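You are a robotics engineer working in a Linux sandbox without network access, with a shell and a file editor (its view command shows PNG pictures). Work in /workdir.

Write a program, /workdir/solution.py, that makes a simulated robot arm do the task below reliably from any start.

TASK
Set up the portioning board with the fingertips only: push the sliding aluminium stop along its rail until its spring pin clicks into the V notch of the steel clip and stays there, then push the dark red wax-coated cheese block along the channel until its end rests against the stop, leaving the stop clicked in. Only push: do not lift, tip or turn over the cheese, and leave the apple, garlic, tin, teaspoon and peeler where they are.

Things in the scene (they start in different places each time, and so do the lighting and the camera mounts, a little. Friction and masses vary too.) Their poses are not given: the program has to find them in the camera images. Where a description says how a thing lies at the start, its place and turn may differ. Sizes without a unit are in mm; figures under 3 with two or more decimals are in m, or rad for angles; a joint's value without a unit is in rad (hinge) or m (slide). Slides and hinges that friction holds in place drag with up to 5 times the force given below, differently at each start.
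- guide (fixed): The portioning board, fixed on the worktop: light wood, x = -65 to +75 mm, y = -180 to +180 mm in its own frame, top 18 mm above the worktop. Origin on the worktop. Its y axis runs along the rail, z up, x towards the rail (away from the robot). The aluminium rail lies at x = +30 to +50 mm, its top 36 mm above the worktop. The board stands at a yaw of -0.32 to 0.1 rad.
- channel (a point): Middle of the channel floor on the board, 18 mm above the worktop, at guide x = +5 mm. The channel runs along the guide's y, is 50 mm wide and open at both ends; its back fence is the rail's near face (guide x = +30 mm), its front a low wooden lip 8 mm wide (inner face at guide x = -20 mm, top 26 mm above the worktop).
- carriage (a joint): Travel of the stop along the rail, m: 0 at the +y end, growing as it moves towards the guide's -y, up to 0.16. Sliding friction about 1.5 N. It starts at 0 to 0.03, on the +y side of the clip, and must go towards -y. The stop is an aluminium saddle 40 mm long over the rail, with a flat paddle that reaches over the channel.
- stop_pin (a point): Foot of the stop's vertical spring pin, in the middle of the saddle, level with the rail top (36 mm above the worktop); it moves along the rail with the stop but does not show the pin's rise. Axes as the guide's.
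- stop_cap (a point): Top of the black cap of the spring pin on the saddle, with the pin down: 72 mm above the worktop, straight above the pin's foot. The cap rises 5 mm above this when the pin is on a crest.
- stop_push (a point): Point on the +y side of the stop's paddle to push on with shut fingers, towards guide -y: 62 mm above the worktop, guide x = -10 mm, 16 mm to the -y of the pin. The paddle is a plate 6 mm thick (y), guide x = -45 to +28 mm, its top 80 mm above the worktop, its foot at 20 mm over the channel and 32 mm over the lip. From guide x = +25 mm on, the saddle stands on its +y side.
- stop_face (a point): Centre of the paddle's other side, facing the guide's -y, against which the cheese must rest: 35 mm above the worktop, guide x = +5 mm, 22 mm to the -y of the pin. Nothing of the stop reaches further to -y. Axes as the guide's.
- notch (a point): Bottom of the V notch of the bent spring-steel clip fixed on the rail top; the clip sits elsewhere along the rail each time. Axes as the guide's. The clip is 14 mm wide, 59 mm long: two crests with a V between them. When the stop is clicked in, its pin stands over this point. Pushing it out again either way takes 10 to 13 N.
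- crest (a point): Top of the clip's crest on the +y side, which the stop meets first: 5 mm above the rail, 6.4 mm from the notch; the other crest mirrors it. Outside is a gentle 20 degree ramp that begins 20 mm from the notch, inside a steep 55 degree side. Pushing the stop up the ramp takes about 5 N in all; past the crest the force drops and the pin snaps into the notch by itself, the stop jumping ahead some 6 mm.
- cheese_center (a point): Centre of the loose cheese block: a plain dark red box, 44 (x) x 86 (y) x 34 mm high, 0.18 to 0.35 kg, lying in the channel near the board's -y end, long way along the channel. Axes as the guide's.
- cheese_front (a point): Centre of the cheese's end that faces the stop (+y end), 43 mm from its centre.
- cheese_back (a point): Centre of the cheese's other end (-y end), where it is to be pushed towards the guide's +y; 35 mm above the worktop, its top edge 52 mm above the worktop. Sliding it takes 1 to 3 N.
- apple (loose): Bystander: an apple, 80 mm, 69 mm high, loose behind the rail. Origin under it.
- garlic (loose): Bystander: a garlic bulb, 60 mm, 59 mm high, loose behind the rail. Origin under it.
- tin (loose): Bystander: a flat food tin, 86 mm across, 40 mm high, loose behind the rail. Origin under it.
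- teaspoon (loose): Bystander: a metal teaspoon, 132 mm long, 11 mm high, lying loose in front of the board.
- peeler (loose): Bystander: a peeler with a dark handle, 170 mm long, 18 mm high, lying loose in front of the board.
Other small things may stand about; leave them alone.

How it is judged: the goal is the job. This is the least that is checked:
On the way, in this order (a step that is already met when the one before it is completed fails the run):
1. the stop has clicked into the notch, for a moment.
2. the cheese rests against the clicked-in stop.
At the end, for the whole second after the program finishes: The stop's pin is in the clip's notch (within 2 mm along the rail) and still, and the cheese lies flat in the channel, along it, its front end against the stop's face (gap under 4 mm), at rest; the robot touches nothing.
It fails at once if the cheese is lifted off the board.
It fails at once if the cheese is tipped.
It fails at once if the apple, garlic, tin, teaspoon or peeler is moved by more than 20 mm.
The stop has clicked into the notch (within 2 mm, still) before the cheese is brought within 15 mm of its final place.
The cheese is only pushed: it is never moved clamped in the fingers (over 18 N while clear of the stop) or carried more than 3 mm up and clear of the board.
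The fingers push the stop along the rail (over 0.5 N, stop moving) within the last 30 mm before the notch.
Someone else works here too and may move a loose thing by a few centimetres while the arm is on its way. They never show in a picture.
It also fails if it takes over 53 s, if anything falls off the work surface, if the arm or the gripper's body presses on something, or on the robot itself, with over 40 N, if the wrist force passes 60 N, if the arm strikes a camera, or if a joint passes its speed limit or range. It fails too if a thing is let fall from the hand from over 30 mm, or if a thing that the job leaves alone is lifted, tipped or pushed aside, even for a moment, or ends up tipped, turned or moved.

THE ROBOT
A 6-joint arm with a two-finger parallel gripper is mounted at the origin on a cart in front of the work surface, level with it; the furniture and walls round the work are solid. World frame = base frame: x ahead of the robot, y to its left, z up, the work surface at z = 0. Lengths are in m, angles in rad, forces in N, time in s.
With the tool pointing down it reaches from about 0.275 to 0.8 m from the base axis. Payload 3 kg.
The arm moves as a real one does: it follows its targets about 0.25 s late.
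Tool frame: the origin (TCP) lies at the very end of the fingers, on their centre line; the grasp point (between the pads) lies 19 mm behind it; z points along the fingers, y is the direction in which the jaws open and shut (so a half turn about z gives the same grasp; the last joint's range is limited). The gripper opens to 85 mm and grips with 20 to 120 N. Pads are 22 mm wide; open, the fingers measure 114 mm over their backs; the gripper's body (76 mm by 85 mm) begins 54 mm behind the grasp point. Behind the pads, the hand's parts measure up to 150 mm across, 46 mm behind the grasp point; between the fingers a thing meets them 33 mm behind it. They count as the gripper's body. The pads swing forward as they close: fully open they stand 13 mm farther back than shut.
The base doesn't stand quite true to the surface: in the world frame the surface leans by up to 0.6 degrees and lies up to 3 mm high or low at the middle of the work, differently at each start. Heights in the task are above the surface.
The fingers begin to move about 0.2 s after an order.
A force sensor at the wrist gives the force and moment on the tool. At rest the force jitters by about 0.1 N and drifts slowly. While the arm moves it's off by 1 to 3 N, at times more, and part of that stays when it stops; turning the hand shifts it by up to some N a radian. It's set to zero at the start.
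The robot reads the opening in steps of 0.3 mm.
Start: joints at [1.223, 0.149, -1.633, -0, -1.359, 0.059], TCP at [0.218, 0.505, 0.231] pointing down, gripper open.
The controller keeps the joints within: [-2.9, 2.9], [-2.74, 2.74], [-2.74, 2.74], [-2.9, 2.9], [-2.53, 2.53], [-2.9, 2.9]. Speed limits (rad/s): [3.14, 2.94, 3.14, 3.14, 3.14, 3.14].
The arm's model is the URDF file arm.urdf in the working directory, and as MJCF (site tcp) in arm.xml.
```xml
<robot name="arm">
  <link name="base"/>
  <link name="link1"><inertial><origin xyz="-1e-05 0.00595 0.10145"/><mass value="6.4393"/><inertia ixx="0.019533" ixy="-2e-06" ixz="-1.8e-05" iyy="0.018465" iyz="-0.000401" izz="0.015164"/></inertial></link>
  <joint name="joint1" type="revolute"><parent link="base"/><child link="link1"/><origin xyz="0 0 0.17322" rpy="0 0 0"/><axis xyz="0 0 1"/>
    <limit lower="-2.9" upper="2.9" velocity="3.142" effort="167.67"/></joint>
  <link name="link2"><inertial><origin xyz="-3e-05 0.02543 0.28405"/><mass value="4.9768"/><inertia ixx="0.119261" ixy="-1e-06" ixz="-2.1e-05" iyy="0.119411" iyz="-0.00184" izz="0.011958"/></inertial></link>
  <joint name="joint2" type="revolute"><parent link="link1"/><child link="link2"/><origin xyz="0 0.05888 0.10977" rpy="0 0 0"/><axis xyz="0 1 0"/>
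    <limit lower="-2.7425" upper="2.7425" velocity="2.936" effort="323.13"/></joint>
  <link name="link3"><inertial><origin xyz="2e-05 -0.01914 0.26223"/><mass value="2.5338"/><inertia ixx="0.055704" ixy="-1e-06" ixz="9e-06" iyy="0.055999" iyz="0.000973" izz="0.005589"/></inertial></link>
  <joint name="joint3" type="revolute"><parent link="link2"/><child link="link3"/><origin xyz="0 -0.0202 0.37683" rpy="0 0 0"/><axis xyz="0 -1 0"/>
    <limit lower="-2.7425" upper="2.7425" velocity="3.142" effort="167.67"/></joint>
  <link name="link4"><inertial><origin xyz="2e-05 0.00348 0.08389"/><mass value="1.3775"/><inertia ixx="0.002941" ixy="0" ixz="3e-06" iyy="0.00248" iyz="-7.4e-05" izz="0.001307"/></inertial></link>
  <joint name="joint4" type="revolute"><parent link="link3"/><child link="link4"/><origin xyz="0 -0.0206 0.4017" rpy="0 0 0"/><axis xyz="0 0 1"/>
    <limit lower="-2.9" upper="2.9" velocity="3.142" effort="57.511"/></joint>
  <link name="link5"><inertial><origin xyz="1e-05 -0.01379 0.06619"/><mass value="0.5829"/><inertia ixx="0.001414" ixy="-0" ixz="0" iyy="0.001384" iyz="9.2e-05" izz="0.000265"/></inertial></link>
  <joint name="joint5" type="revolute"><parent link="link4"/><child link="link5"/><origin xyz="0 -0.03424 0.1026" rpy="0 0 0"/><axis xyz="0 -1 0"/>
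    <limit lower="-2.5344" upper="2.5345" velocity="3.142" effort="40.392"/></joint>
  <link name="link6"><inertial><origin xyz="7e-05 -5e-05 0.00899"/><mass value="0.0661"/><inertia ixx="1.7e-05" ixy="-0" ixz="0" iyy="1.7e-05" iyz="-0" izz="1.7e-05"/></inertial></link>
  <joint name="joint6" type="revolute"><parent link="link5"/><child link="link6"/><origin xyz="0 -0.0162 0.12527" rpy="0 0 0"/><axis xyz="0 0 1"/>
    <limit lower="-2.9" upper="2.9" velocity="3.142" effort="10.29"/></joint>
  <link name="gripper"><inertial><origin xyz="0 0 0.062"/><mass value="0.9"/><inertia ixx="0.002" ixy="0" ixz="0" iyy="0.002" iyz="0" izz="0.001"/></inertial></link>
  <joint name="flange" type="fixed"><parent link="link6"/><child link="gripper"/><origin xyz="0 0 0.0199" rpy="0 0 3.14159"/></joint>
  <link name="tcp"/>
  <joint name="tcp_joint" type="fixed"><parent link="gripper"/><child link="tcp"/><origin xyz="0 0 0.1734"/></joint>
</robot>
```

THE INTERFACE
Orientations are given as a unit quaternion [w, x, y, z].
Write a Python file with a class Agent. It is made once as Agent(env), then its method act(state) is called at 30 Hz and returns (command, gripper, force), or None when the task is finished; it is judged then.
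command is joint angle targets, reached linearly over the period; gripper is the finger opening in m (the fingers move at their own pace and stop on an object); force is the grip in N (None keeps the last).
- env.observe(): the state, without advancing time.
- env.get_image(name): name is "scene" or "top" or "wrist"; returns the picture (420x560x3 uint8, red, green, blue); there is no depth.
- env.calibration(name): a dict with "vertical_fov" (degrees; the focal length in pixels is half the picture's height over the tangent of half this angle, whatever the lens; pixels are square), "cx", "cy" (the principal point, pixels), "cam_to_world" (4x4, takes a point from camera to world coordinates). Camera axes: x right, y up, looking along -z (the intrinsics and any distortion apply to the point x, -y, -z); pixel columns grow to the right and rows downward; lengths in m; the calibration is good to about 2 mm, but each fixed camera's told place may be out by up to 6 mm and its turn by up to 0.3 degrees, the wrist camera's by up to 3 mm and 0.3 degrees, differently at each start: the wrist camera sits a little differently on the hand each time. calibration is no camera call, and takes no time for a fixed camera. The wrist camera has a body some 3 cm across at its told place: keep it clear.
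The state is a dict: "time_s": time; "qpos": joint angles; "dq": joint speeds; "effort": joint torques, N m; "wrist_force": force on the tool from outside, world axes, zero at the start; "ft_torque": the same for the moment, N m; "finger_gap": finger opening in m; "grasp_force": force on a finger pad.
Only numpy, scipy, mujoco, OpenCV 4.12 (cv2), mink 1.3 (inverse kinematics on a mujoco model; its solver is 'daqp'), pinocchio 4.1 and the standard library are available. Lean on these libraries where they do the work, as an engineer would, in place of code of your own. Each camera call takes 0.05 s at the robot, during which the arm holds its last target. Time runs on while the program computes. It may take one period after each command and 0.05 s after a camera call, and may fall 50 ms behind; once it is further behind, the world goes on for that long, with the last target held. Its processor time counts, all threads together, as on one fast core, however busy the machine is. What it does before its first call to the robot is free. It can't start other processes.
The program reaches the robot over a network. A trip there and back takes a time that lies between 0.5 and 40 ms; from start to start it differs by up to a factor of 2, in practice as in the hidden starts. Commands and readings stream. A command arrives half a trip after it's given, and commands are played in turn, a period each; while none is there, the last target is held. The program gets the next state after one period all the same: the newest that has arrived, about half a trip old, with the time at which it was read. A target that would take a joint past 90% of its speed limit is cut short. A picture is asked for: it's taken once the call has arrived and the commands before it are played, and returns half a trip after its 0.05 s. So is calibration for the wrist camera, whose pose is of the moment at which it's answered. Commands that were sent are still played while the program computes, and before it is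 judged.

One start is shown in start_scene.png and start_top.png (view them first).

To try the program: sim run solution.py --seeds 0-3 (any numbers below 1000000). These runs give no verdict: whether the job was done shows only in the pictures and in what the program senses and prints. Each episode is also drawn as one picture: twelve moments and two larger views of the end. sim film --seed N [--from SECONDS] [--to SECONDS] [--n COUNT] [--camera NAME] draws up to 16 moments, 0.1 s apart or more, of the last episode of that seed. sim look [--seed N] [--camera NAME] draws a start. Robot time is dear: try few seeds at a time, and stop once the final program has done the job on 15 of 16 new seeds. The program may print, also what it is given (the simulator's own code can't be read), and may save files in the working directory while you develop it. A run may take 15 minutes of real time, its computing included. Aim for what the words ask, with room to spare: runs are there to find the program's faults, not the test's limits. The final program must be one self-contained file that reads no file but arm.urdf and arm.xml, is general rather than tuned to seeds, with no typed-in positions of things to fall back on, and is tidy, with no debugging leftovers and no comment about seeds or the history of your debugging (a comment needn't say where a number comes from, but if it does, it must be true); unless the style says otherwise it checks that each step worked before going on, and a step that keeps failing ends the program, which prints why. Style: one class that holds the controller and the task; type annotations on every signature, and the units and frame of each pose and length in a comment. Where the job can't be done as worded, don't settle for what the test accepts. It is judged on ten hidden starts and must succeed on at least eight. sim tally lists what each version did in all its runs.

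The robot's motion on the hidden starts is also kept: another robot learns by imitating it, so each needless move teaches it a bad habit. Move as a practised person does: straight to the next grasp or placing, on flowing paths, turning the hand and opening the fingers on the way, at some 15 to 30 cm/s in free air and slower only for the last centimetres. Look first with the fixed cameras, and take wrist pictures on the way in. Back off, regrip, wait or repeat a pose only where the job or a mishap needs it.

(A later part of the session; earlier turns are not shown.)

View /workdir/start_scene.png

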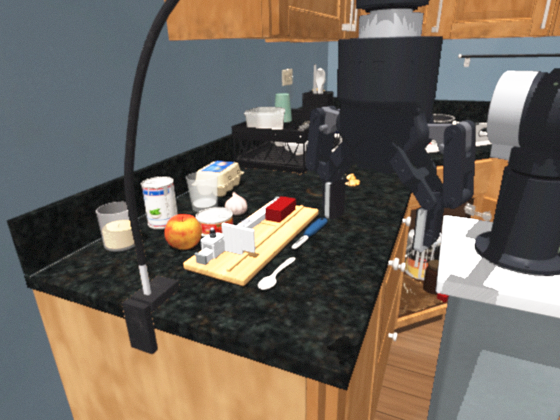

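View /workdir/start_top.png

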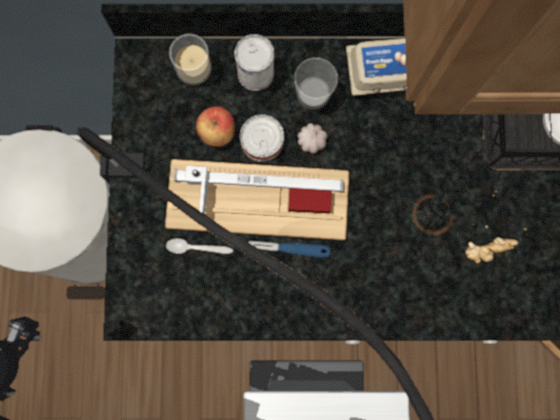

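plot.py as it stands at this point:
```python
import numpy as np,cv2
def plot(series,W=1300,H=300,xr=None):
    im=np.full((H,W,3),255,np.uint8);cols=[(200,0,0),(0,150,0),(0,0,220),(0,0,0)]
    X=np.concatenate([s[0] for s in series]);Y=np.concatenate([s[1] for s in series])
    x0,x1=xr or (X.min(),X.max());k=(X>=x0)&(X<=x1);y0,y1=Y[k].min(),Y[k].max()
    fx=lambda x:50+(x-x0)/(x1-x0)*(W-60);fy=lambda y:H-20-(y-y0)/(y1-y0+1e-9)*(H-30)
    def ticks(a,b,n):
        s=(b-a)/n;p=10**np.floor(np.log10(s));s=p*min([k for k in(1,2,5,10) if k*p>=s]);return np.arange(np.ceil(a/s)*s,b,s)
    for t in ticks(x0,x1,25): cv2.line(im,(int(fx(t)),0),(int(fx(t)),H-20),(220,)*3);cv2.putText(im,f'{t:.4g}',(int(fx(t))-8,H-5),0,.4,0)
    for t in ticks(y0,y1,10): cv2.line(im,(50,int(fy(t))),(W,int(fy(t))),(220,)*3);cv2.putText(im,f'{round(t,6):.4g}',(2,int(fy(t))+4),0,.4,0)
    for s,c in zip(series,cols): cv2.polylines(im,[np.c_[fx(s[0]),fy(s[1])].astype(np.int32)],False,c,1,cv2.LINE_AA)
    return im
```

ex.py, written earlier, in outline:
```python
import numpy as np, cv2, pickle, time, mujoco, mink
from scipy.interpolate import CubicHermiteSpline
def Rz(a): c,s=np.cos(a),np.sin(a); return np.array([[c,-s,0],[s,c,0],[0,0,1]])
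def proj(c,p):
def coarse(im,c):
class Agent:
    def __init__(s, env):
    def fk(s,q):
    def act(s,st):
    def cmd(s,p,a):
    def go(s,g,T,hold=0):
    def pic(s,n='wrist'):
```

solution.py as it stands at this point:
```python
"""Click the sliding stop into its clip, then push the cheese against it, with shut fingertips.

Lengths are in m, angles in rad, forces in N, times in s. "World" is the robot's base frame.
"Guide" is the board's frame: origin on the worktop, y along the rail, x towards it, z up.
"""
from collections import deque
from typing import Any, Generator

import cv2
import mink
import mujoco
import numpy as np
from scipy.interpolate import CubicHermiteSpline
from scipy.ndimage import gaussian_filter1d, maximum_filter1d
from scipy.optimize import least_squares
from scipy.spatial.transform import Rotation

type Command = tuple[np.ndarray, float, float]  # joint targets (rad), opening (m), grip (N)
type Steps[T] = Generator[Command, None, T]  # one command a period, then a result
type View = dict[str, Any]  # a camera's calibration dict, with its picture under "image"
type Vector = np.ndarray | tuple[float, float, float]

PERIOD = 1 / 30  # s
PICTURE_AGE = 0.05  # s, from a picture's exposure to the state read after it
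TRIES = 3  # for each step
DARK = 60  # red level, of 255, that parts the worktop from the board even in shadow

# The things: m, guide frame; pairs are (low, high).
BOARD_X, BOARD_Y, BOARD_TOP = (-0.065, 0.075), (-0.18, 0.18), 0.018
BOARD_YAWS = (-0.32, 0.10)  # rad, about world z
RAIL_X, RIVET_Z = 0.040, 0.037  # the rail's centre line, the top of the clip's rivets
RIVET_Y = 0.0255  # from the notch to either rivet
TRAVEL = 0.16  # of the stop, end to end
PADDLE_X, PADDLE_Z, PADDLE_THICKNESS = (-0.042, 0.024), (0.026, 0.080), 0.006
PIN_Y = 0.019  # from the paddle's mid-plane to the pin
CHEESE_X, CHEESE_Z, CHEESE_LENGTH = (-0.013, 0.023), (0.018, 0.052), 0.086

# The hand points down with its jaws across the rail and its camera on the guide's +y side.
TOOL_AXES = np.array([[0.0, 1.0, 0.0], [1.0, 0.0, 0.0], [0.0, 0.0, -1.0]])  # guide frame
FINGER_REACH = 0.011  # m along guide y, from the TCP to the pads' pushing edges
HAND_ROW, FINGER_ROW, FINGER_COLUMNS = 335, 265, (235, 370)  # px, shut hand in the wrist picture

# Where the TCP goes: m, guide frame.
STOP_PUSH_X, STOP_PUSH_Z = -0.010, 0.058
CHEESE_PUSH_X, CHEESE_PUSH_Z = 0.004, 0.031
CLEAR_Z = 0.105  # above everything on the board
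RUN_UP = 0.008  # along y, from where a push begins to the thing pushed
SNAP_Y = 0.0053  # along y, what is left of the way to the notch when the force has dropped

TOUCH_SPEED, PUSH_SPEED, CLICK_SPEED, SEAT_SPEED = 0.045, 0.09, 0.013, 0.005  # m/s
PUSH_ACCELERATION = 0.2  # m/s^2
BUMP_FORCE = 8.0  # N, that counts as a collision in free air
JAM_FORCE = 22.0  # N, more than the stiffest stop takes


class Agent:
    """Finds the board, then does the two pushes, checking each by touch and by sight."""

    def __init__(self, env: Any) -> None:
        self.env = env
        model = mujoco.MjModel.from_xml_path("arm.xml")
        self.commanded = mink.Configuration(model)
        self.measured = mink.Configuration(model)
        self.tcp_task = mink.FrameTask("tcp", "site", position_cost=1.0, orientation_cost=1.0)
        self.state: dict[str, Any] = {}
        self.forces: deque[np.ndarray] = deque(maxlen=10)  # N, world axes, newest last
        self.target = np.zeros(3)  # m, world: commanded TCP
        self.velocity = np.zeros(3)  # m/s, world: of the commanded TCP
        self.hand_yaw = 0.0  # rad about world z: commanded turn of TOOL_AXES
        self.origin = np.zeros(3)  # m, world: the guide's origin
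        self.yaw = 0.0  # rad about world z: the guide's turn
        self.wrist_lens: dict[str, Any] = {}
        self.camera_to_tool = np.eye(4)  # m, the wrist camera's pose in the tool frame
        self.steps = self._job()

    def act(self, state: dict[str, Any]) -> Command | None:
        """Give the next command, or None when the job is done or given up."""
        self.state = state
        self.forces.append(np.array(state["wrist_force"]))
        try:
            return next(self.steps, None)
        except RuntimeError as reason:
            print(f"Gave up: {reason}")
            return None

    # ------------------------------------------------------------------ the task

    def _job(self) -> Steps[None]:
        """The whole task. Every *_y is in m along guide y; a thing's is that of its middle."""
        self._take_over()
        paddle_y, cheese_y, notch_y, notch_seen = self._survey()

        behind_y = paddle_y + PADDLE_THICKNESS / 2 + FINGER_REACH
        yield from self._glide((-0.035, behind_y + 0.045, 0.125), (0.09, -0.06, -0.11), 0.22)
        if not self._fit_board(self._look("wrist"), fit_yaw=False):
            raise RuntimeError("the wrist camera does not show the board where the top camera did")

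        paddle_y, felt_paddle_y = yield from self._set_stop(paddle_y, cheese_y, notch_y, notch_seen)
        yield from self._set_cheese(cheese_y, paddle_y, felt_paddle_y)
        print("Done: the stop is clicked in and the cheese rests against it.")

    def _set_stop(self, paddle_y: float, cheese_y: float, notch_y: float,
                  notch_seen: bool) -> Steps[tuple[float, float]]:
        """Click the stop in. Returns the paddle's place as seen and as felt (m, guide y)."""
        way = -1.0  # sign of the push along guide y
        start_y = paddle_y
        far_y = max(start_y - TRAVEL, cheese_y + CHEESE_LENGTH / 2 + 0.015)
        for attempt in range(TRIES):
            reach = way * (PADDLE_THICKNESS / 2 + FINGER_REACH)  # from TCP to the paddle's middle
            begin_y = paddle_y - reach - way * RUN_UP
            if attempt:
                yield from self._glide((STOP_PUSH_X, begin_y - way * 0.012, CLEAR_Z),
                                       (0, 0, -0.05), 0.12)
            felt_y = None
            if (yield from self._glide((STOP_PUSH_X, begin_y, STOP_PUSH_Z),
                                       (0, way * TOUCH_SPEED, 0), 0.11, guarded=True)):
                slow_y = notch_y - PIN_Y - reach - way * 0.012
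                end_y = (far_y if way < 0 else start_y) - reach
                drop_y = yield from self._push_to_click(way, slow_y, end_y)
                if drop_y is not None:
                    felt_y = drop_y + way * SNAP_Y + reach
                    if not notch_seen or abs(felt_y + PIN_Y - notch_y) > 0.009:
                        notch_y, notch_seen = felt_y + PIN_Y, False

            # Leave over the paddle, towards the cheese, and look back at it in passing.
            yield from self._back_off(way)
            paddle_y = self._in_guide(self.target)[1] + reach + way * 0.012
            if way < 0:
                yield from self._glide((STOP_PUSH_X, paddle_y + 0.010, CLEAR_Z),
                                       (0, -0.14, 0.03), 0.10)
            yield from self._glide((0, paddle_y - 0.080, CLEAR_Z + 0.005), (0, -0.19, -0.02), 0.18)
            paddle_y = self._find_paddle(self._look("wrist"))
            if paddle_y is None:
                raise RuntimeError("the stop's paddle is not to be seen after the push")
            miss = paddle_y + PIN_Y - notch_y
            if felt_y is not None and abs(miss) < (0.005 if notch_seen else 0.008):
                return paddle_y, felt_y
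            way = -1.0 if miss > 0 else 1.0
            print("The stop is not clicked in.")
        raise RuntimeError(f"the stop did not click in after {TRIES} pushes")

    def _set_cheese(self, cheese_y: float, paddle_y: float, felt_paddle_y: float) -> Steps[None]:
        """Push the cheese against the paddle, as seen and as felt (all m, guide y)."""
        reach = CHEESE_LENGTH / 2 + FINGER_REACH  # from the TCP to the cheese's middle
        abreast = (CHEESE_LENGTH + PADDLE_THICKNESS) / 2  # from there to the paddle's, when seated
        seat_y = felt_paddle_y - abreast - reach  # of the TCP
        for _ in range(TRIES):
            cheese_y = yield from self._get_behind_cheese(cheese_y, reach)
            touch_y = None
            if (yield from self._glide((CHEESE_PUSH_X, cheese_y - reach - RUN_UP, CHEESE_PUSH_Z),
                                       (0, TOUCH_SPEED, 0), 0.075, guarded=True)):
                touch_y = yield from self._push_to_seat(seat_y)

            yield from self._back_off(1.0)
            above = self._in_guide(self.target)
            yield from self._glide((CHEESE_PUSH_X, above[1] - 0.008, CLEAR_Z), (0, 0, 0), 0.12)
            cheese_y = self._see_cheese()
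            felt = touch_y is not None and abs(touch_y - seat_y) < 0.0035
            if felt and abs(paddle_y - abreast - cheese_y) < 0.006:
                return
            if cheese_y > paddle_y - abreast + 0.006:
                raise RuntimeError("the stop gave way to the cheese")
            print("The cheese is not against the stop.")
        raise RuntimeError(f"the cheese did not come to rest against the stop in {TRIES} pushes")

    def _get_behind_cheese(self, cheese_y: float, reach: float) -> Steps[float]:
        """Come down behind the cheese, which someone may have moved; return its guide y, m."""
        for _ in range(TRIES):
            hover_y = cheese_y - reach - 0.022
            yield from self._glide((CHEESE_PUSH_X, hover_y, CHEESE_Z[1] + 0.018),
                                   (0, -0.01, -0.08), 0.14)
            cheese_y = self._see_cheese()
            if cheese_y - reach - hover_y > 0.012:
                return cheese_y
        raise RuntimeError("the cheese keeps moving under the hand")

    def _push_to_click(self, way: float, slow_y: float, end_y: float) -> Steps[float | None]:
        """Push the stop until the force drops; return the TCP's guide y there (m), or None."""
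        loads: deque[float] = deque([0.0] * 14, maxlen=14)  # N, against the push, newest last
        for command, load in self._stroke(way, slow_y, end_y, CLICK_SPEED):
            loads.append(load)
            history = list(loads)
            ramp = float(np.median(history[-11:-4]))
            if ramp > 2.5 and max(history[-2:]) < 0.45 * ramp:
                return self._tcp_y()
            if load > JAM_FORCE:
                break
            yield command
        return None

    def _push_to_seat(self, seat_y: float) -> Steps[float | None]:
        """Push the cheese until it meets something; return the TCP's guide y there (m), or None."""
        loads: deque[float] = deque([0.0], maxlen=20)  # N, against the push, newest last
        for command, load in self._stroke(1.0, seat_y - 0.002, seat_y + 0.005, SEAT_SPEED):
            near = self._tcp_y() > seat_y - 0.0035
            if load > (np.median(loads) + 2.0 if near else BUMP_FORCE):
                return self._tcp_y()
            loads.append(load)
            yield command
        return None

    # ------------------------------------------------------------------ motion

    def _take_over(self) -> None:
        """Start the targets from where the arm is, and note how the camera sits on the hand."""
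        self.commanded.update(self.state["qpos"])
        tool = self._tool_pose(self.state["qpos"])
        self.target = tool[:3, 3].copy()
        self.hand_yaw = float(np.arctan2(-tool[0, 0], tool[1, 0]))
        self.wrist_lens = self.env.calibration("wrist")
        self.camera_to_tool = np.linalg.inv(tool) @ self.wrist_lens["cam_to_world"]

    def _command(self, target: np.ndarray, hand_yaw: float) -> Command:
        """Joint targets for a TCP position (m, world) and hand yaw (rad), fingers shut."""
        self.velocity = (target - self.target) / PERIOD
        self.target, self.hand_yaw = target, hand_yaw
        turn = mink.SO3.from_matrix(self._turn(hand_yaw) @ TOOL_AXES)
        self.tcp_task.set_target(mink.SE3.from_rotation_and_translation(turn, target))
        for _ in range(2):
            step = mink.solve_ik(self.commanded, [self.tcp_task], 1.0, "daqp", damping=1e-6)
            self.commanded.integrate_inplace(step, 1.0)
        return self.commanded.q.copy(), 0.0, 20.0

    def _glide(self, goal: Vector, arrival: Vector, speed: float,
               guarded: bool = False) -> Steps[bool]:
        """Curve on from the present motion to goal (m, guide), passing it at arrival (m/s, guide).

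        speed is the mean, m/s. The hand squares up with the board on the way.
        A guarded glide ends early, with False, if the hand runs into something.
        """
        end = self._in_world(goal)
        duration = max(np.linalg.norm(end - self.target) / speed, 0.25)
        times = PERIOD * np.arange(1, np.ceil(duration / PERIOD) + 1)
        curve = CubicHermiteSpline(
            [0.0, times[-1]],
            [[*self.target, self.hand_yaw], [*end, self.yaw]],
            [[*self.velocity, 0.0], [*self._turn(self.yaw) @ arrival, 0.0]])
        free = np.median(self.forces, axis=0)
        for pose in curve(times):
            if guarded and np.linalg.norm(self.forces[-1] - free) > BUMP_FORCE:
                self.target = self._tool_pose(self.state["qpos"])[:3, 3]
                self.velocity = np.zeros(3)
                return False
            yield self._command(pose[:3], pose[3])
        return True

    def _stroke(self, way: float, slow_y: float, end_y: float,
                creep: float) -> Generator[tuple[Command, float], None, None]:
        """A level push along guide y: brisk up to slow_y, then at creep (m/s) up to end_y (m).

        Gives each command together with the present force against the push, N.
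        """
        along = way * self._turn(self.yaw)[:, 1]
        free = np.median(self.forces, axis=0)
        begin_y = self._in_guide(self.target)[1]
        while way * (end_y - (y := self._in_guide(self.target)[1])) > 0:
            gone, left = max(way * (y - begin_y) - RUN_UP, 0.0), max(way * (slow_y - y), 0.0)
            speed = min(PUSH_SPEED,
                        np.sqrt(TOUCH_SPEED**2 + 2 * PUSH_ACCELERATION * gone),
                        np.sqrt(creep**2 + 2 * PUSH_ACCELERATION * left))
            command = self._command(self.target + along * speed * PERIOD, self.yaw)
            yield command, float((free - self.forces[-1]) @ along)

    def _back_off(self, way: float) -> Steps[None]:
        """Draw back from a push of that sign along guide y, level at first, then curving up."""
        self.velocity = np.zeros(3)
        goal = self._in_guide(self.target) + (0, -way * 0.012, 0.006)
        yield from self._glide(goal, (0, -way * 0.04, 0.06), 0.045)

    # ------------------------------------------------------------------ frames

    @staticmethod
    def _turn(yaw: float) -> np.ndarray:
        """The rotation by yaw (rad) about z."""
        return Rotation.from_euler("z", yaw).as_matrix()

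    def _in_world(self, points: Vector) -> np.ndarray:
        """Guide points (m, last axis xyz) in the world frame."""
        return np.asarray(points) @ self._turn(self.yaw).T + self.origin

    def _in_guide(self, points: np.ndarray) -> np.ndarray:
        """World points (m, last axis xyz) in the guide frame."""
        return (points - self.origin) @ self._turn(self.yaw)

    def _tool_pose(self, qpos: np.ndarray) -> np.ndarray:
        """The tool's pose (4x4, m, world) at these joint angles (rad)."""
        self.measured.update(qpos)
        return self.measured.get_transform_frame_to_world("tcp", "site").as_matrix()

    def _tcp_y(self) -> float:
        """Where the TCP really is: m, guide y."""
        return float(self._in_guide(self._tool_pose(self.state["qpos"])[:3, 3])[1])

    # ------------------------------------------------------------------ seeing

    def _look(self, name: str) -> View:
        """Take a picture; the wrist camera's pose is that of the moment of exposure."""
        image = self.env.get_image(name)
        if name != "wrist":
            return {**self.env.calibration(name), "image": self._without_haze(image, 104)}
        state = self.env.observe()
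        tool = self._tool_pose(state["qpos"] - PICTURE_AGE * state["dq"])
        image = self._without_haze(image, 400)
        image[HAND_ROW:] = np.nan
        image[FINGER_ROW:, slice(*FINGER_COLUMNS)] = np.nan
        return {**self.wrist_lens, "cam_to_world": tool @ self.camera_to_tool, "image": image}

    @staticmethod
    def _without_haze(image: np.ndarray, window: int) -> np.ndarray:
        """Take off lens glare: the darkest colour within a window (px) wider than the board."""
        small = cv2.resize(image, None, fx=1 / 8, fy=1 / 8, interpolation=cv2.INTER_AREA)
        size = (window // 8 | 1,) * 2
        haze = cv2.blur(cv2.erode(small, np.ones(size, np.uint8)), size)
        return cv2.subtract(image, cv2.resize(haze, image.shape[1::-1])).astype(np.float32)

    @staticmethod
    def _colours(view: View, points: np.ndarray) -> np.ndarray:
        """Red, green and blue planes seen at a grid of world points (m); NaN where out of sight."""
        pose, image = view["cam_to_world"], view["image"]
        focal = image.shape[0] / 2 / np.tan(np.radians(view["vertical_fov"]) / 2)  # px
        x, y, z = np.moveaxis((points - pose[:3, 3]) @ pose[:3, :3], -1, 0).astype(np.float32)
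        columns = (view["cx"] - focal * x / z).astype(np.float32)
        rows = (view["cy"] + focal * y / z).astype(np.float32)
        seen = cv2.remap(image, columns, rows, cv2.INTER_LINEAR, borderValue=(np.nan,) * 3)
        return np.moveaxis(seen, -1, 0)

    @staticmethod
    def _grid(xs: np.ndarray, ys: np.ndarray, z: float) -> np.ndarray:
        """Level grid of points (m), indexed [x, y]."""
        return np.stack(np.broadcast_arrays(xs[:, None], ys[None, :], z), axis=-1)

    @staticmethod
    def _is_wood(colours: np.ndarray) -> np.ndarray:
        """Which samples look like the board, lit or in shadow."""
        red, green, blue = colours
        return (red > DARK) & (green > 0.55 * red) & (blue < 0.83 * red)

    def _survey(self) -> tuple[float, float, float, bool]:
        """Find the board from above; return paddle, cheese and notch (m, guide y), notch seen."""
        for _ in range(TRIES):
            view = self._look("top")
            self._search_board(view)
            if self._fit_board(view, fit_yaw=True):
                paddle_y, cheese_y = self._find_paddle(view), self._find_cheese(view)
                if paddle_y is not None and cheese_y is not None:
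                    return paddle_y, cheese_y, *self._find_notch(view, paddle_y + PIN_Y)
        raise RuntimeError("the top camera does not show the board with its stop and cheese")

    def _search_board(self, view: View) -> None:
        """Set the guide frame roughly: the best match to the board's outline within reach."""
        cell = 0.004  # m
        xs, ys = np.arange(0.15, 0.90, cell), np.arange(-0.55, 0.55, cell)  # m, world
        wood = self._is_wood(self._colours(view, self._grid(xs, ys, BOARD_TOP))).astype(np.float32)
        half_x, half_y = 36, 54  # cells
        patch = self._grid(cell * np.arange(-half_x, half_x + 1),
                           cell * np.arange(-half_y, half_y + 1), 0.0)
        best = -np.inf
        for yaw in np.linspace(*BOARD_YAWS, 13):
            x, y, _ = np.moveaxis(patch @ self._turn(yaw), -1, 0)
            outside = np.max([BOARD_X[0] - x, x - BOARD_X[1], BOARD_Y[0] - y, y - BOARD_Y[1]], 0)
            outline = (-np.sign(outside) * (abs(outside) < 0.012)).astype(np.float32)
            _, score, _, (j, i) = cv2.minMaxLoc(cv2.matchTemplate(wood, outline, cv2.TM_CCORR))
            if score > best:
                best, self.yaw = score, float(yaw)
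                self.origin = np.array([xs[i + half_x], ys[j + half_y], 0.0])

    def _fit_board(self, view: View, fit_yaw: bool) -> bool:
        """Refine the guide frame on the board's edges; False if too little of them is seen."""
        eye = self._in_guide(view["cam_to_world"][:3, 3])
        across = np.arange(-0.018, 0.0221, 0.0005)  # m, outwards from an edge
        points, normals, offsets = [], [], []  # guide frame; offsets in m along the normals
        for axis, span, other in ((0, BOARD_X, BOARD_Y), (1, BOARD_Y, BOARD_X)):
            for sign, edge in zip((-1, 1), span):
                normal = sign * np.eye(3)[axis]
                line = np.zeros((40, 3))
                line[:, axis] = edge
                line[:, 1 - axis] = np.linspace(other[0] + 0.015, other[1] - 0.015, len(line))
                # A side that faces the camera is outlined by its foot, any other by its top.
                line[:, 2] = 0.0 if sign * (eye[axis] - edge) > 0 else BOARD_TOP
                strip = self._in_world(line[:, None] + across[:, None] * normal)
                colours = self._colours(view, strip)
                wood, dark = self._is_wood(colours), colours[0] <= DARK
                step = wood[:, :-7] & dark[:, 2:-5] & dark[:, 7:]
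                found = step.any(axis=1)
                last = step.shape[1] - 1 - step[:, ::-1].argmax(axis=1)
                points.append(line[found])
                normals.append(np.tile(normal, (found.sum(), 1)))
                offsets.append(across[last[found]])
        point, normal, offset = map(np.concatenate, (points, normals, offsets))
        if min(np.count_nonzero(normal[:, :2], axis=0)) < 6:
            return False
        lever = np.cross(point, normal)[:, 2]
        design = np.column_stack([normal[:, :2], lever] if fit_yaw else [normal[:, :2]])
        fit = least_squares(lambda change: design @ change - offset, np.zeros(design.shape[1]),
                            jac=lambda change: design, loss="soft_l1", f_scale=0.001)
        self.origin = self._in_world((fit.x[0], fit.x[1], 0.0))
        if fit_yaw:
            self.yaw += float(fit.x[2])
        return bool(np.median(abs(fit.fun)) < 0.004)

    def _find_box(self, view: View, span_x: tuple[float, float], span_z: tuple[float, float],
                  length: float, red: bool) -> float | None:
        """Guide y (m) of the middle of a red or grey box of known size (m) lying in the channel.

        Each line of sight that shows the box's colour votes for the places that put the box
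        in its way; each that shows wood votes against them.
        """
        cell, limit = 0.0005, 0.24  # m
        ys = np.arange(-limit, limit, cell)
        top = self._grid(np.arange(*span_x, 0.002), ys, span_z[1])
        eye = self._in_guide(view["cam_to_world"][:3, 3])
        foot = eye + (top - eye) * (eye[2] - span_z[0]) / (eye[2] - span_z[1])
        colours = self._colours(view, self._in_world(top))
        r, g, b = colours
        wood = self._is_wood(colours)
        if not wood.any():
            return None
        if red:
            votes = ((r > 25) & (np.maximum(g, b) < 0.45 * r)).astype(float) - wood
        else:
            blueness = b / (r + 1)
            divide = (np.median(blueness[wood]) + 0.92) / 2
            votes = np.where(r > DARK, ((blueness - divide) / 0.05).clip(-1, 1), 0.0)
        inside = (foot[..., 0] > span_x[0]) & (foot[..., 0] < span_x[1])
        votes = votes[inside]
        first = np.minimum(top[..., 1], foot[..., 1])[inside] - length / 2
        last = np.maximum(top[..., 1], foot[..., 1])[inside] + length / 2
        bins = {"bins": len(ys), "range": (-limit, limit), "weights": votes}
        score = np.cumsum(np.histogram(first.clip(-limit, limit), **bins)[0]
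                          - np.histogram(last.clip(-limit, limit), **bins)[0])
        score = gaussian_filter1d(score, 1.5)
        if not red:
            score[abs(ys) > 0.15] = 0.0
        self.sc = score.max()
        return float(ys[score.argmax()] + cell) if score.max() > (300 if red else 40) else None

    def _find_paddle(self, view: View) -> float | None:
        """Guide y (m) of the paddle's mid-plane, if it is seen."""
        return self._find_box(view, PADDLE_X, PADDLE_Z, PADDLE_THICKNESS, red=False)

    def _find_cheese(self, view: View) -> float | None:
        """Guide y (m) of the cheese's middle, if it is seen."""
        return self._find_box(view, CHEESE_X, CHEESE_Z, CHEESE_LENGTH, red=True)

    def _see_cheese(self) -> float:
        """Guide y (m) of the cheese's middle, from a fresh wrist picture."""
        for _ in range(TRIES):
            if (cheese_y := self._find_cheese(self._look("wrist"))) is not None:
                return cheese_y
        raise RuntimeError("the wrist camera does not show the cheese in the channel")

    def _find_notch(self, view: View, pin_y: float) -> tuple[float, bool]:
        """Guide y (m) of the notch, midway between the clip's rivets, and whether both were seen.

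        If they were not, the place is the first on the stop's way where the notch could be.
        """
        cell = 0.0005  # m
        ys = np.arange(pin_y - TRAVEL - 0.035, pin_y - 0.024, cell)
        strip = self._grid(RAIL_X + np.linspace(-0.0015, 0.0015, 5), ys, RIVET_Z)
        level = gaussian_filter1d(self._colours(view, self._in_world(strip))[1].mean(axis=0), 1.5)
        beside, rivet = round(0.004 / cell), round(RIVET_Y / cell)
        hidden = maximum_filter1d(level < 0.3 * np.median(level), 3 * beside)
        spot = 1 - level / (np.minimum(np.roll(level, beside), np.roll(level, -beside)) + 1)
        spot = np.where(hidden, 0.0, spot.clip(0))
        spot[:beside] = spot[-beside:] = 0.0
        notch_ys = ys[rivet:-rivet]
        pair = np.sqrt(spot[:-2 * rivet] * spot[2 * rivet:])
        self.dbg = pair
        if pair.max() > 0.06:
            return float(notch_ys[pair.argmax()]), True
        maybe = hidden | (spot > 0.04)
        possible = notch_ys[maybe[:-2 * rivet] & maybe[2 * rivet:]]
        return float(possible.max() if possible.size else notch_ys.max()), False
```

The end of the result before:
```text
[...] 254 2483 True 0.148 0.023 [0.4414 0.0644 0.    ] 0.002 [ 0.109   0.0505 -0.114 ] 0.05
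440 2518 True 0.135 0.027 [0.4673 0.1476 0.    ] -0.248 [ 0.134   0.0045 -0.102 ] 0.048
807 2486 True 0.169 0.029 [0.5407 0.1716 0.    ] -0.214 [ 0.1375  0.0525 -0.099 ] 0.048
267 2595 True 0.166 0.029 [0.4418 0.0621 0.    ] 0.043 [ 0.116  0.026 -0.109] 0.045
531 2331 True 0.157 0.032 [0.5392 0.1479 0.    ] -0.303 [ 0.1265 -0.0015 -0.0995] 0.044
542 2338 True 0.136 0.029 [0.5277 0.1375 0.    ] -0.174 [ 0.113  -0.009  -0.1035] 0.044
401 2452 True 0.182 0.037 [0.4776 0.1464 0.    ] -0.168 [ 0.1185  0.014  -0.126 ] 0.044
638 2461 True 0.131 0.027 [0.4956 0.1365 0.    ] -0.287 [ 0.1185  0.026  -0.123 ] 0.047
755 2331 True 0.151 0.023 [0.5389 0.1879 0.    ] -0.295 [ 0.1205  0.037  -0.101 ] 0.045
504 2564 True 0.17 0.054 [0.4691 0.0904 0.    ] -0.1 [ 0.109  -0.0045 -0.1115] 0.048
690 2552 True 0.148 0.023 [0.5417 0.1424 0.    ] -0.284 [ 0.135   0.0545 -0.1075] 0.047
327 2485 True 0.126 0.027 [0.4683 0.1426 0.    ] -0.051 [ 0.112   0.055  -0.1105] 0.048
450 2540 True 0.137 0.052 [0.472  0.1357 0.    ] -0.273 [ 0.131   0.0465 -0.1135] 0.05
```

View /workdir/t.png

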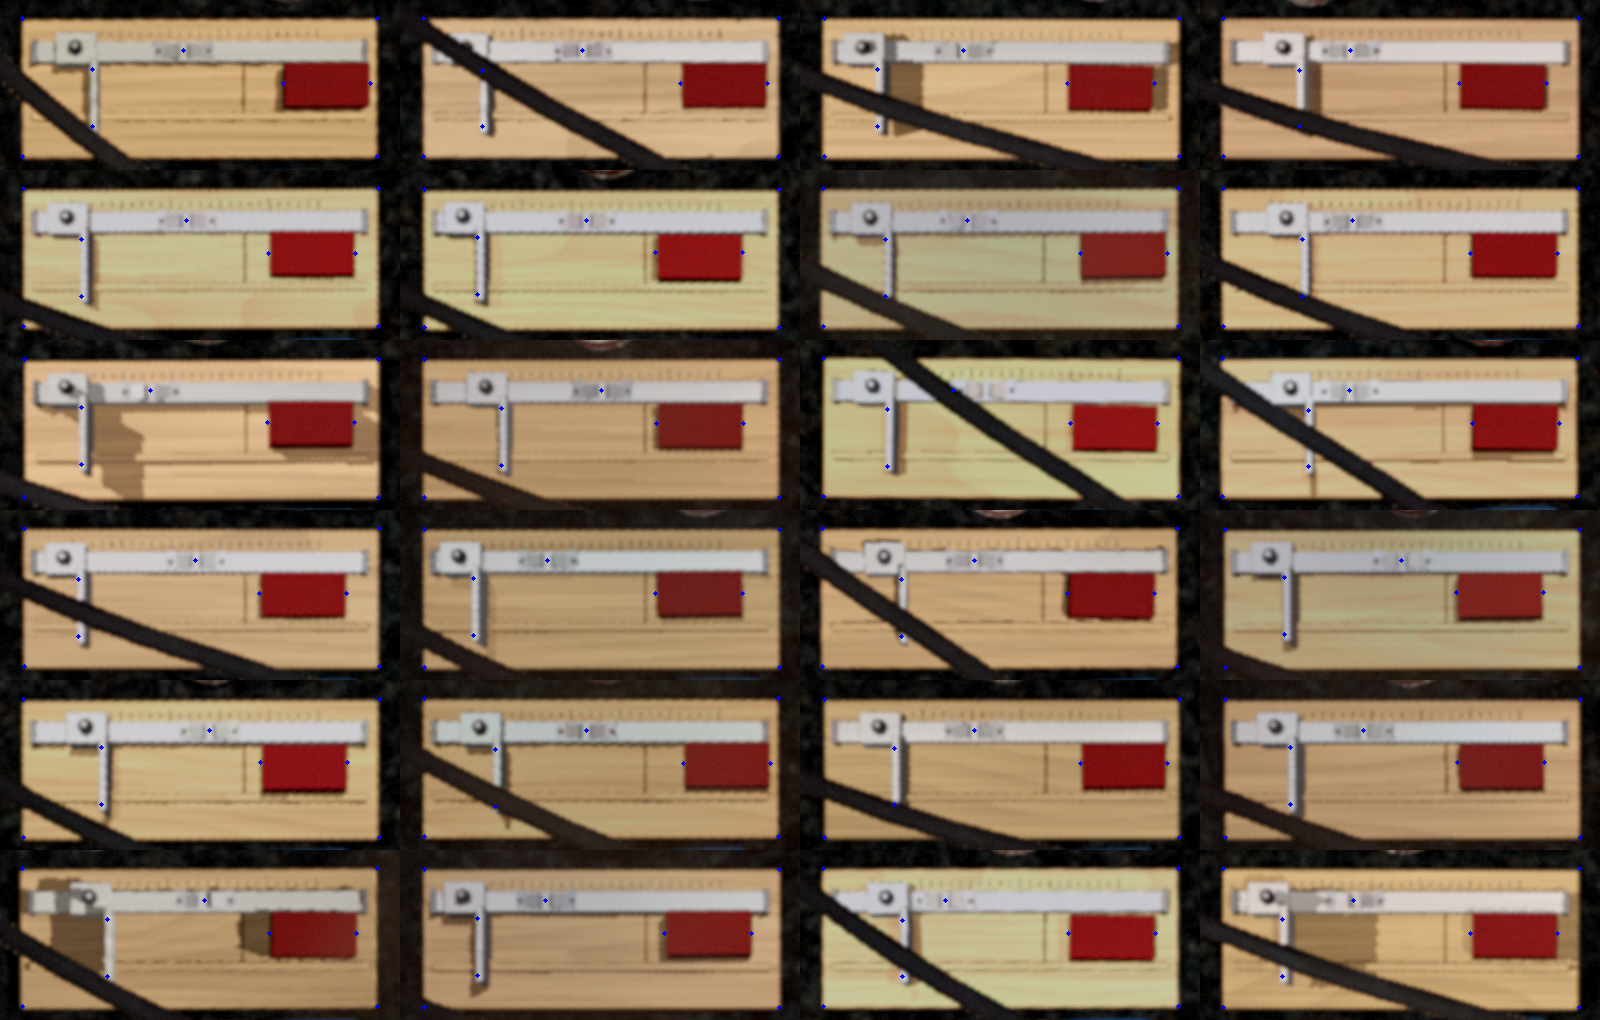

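```bash
cd /workdir; python - <<'E'
s=open('solution.py').read()
def rep(a,b):
    global s
    assert s.count(a)==1,a
    s=s.replace(a,b)
rep("        self.dbg = pair\n","");rep("        self.sc = score.max()\n","");rep("pair.max() > 0.06","pair.max() > 0.08")
rep('''                wood, dark = self._is_wood(colours), colours[0] <= DARK
                step = wood[:, :-7] & dark[:, 2:-5] & dark[:, 7:]
''','''                dark = colours[0] - np.fmin.reduce(colours[0], axis=1, keepdims=True) <= DARK
                step = (self._is_wood(colours) & ~dark)[:, :-7] & dark[:, 2:-5] & dark[:, 7:]
''')
rep('''        wood = self._is_wood(self._colours(view, self._grid(xs, ys, BOARD_TOP))).astype(np.float32)
''','''        colours = self._colours(view, self._grid(xs, ys, BOARD_TOP))
        wood = np.where(self._is_wood(colours), colours[0], np.float32(0))
''')
open('solution.py','w').write(s)
E
cat > tail.py <<'E'

import pickle,time
Base=Agent
class Agent(Base):
    def __init__(s,env):
        super().__init__(env);s.log=[];s.views=[];s.ev={}
    def act(s,st):
        r=super().act(st)
        s.log.append((st,s._tool_pose(st['qpos'])[:3,3].copy(),s.target.copy()))
        if r is None:
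            fn=f'data/run_{s.ev["survey"][0]*1e4:.0f}_{s.origin[0]*1e3:.0f}.pkl';print(fn)
            pickle.dump(dict(log=s.log,views=s.views,o=s.origin,a=s.yaw,ev=s.ev,c2t=s.camera_to_tool,lens=s.wrist_lens),open('/workdir/'+fn,'wb'))
        return r
    def _without_haze(s,im,w): s.raw=im;return Base._without_haze(im,w)
    def _look(s,n):
        v=super()._look(n);s.views.append((n,s.raw,v['cam_to_world'],s.env.observe(),{k:v[k] for k in('cx','cy','vertical_fov')}));return v
    def note(s,k,r): s.ev[k]=r;print(f"{s.state['time_s']:.2f}",k,None if r is None else np.round(np.array(r,float)*1000,1));return r
    def _survey(s): return s.note('survey',super()._survey())
    def _fit_board(s,v,fit_yaw):
        o=s.origin.copy();r=super()._fit_board(v,fit_yaw)
        if not fit_yaw:s.note('shift',s.origin-o)
        return r
    def _find_paddle(s,v): r=super()._find_paddle(v);s.note('pin',None if r is None else r+PIN_Y);return r
    def _see_cheese(s): return s.note('cheese',super()._see_cheese())
    def _push_to_click(s,*a): r=yield from super()._push_to_click(*a);s.note('drop',r);s.note('feltpin',None if r is None else r+a[0]*(SNAP_Y+.014)+PIN_Y);return r
    def _push_to_seat(s,y): r=yield from super()._push_to_seat(y);s.note('seat,touch',(y,r or np.nan));return r
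E
cat > v4.py <<'E'
import pickle,glob,cv2,numpy as np,sys,os
from plot import plot
from ex import Rz
o=[];w=[]
for f in sorted(glob.glob('data/run_*'),key=os.path.getmtime)[-int(sys.argv[1]):]:
    d=pickle.load(open(f,'rb'));print(f)
    t=np.array([l[0]['time_s'] for l in d['log']]);R=Rz(d['a']);F=np.array([l[0]['wrist_force'] for l in d['log']])@R
    P=(np.array([l[1] for l in d['log']])-d['o'])@R*1000;C=(np.array([l[2] for l in d['log']])-d['o'])@R*1000
    V=np.linalg.norm(np.gradient(P,t,axis=0),axis=1);k=t>1.3
    o+=[np.hstack([plot([(t,F[:,i]) for i in range(3)]+[(t,V/30)],W=1000),plot([(C[k,1],C[k,2]),(P[k,1],P[k,2]),(P[k,1],P[k,0])],W=700)])]
    ims=[v[1][...,::-1] for v in d['views'][1:5]];ims+=[ims[0]*0]*(4-len(ims));w+=[cv2.resize(np.hstack(ims),None,fx=.7,fy=.7)]
cv2.imwrite('p.png',np.vstack(o));cv2.imwrite('w.png',np.vstack(w))
E
cat solution.py tail.py > dev.py; sim run dev.py --seeds 0-3; python v4.py 4
```

View /workdir/p.png

View /workdir/w.png

```text
seed 0: ran (11.63 s)
  peaks (forces smoothed over 0.04 s; joint_speed as a share of its limit): {'wrist_N': 15.49, 'joint_speed': 0.19}
  printed:
    0.00 pin 115.0
    0.00 survey [  96.  -102.    49.5 1000. ]
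    1.73 shift [-6.1 -5.2  0. ]
    3.93 drop 55.4
    3.93 feltpin 55.1
    5.23 pin 52.0
    6.33 cheese -98.5
    9.37 seat,touch [-63.9 -62.2]
    10.27 cheese -11.0
    Done: the stop is clicked in and the cheese rests against it.
    data/run_960_460.pkl
seed 1: ran (8.22 s)
  peaks (forces smoothed over 0.04 s; joint_speed as a share of its limit): {'wrist_N': 12.98, 'joint_speed': 0.31}
  printed:
    0.00 pin 124.5
    0.00 survey [ 105.5 -125.    17.  1000. ]
    1.66 shift [  0.4 -12.5   0. ]
    4.42 drop 21.9
    4.42 feltpin 21.6
    5.72 pin 22.0
    Gave up: the wrist camera does not show the cheese in the channel
    data/run_1055_486.pkl
seed 2: ran (11.57 s)
  peaks (forces smoothed over 0.04 s; joint_speed as a share of its limit): {'wrist_N': 9.42, 'joint_speed': 0.2}
  printed:
    0.00 pin 135.0
    0.00 survey [ 116. -110.   36. 1000.]
    1.62 shift [-6.2 -7.4  0. ]
    4.09 drop 43.3
    4.09 feltpin 43.0
    5.39 pin 40.5
    6.45 cheese -105.0
    9.31 seat,touch [-76.  -74.9]
    10.21 cheese -22.5
    Done: the stop is clicked in and the cheese rests against it.
    data/run_1160_460.pkl
seed 3: ran (18.84 s)
  peaks (forces smoothed over 0.04 s; joint_speed as a share of its limit): {'wrist_N': 15.76, 'joint_speed': 0.27}
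  printed:
    0.00 pin 131.5
    0.00 survey [ 112.5 -123.    17.5 1000. ]
    1.43 shift [-2.6  2.4  0. ]
    4.42 drop 18.6
    4.42 feltpin 18.3
    5.72 pin 20.5
    6.72 cheese -119.5
    9.94 seat,touch [-100.7  -97.1]
    10.84 cheese -42.0
    The cheese is not against the stop.
    11.17 cheese -42.5
    13.26 seat,touch [-100.7  -97.1]
    14.16 cheese -42.5
    The cheese is not against the stop.
    14.49 cheese -42.5
    16.58 seat,touch [-100.7  -97.1]
    17.48 cheese -42.0
    The cheese is not against the stop.
    Gave up: the cheese did not come to rest against the stop in 3 pushes
    data/run_1125_444.pkl
seed 0 drawn, picture: /workdir/pics/film_30_0.png
seed 1 drawn, picture: /workdir/pics/film_30_1.png
seed 2 drawn, picture: /workdir/pics/film_30_2.png
seed 3 drawn, picture: /workdir/pics/film_30_3.png
4 run
data/run_1055_486.pkl
data/run_960_460.pkl
data/run_1160_460.pkl
data/run_1125_444.pkl
```

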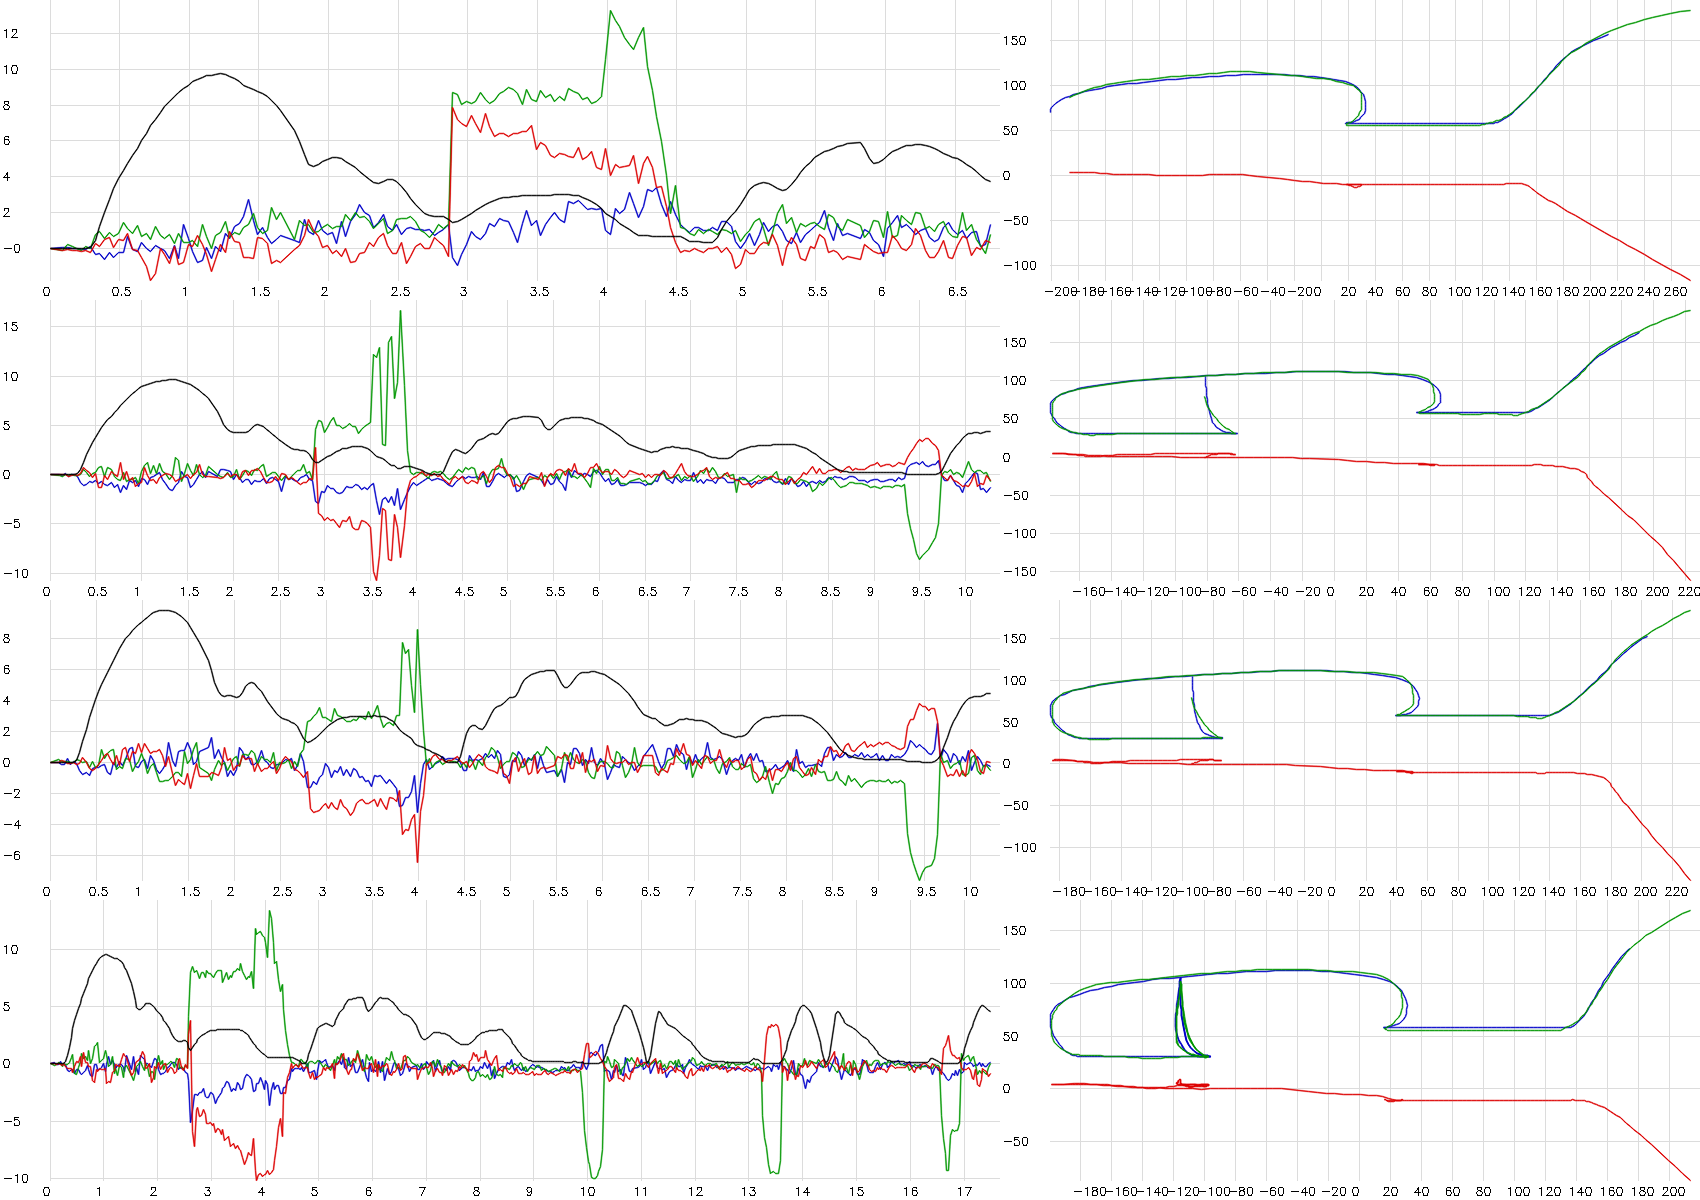

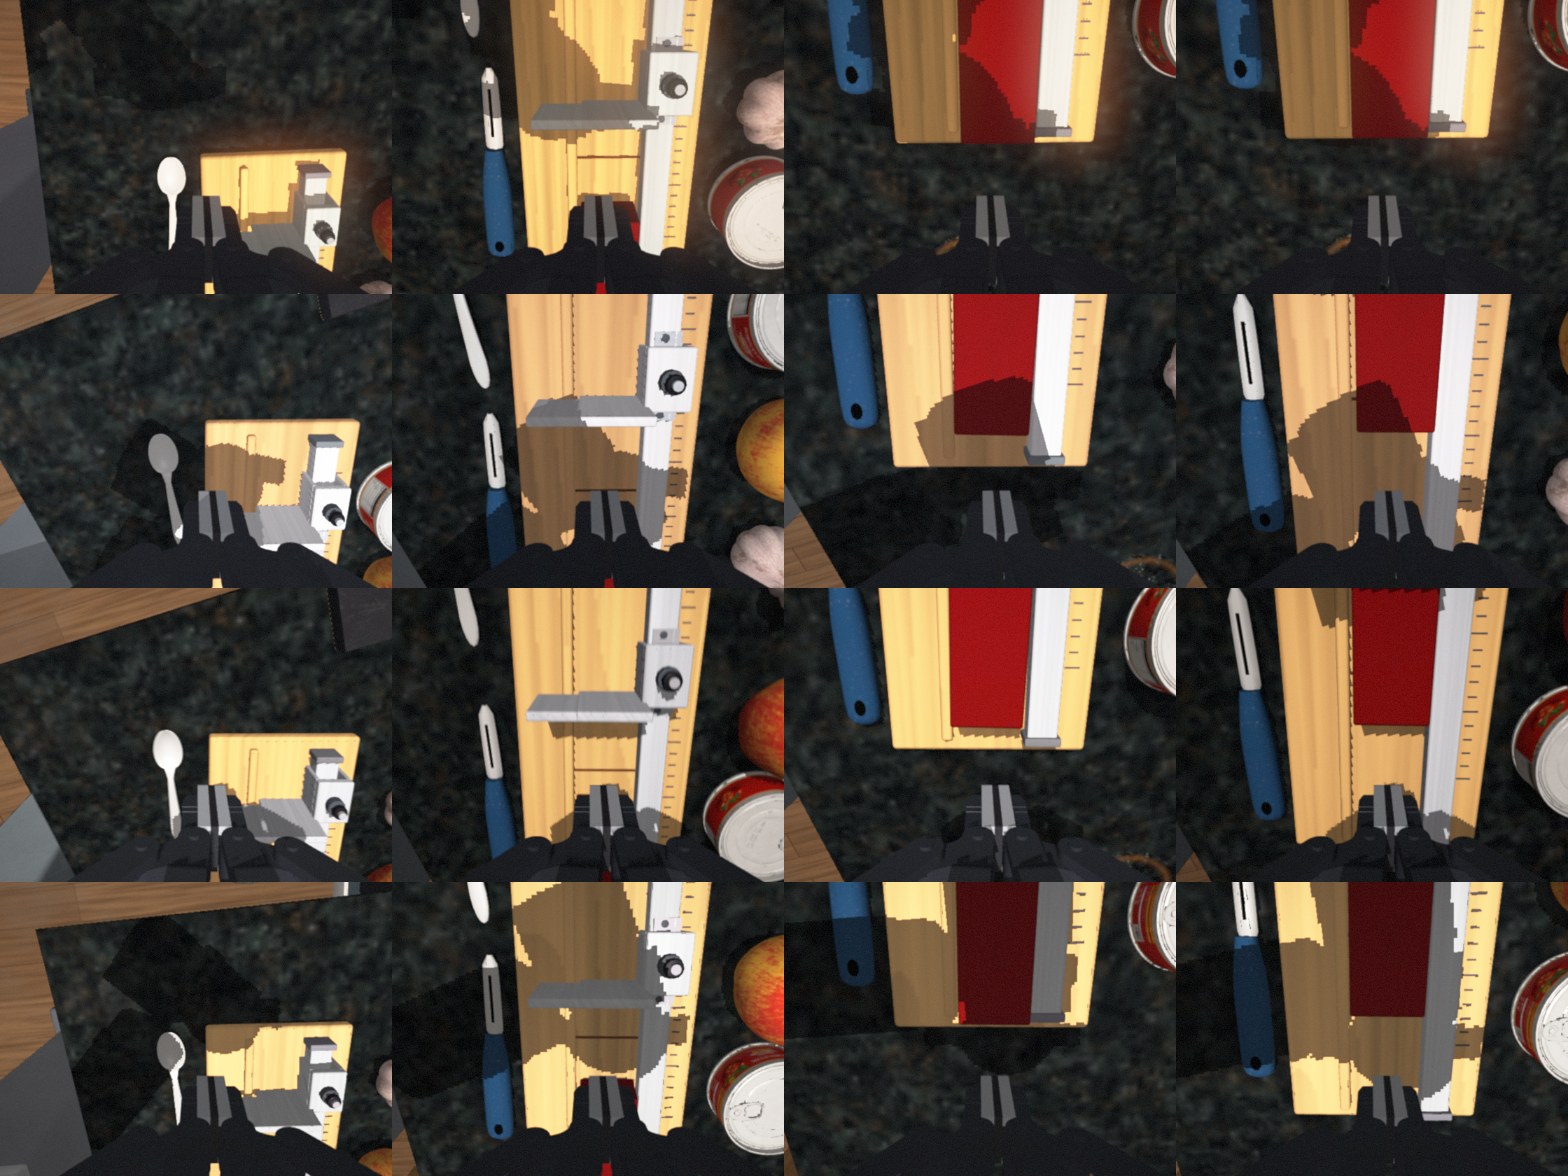

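```bash
cd /workdir; cat > age.py <<'E'
import pickle,glob,numpy as np,solution as S,cv2
from plot import plot
A=S.Agent(None)
def mk(im,T,lens):
    im=A._without_haze(im,400);im[S.HAND_ROW:]=np.nan;im[S.FINGER_ROW:,slice(*S.FINGER_COLUMNS)]=np.nan
    return {**lens,'cam_to_world':T,'image':im}
def top(im,c):
    v={**c,'image':A._without_haze(im,104)};A._search_board(v);A._fit_board(v,True);return v
for f in sorted(glob.glob('data/ex_*')):
    d=pickle.load(open(f,'rb'));top(*d['pics'][1][1:3]);o=A.origin.copy();print(f)
    for p in d['pics'][2:7]:
        A.origin=o.copy();v=mk(p[1],p[2]['cam_to_world'],p[2]);A._fit_board(v,False);print(((A.origin-o)*1e3).round(1))
    for p in d['pics'][9:11]: print('pin',(A._find_paddle(mk(p[1],p[2]['cam_to_world'],p[2])) or np.nan)+.019)
o_=[]
for f in sorted(glob.glob('data/run_*')):
    d=pickle.load(open(f,'rb'));print(f,d['ev']['survey'][2]);V=d['views'];top(V[0][1],{**V[0][4],'cam_to_world':V[0][2]});o=A.origin.copy()
    for age in(0,.015,.03,.05):
        vs=[mk(v[1],A._tool_pose(v[3]['qpos']-age*v[3]['dq'])@d['c2t'],v[4]) for v in V[1:3]]
        A.origin=o.copy();A._fit_board(vs[0],False);print(age,((A.origin-o)*1e3).round(1),round(A._find_paddle(vs[1])+.019,4))
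E
python age.py
```

```text
data/ex_0.466.pkl
[-8.2 -4.4  0. ]
[-7.8 -3.8  0. ]
[-7.5 -3.9  0. ]
[-7.4 -4.9  0. ]
[-7.1 -3.4  0. ]
pin 0.052000000000000254
pin nan
data/ex_0.484.pkl
[ -0.4 -11.4   0. ]
[ -0.7 -10.7   0. ]
[ -0.3 -10.6   0. ]
[ -0.3 -11.3   0. ]
[  0.5 -10.7   0. ]
pin 0.019500000000000222
pin 0.019500000000000222
data/run_1055_486.pkl 0.01700000000000039
0 [  4.4 -16.3   0. ] 0.017
0.015 [  3.2 -15.1   0. ] 0.0185
0.03 [  2.3 -13.9   0. ] 0.02
0.05 [  0.4 -12.5   0. ] 0.022
data/run_1125_444.pkl 0.017500000000000376
0 [ 3.1 -1.3  0. ] 0.015
0.015 [ 1.6 -0.2  0. ] 0.0165
0.03 [-0.   0.9  0. ] 0.018
0.05 [-2.6  2.4  0. ] 0.0205
data/run_1160_460.pkl 0.03600000000000039
0 [  0.2 -11.1   0. ] 0.033
0.015 [ -1.7 -10.    0. ] 0.0355
0.03 [-3.6 -8.9  0. ] 0.0375
0.05 [-6.2 -7.4  0. ] 0.0405
data/run_960_460.pkl 0.04950000000000042
0 [-0.8 -9.8  0. ] 0.0455
0.015 [-2.4 -8.4  0. ] 0.0475
0.03 [-4.  -7.1  0. ] 0.0495
0.05 [-6.1 -5.2  0. ] 0.052
```

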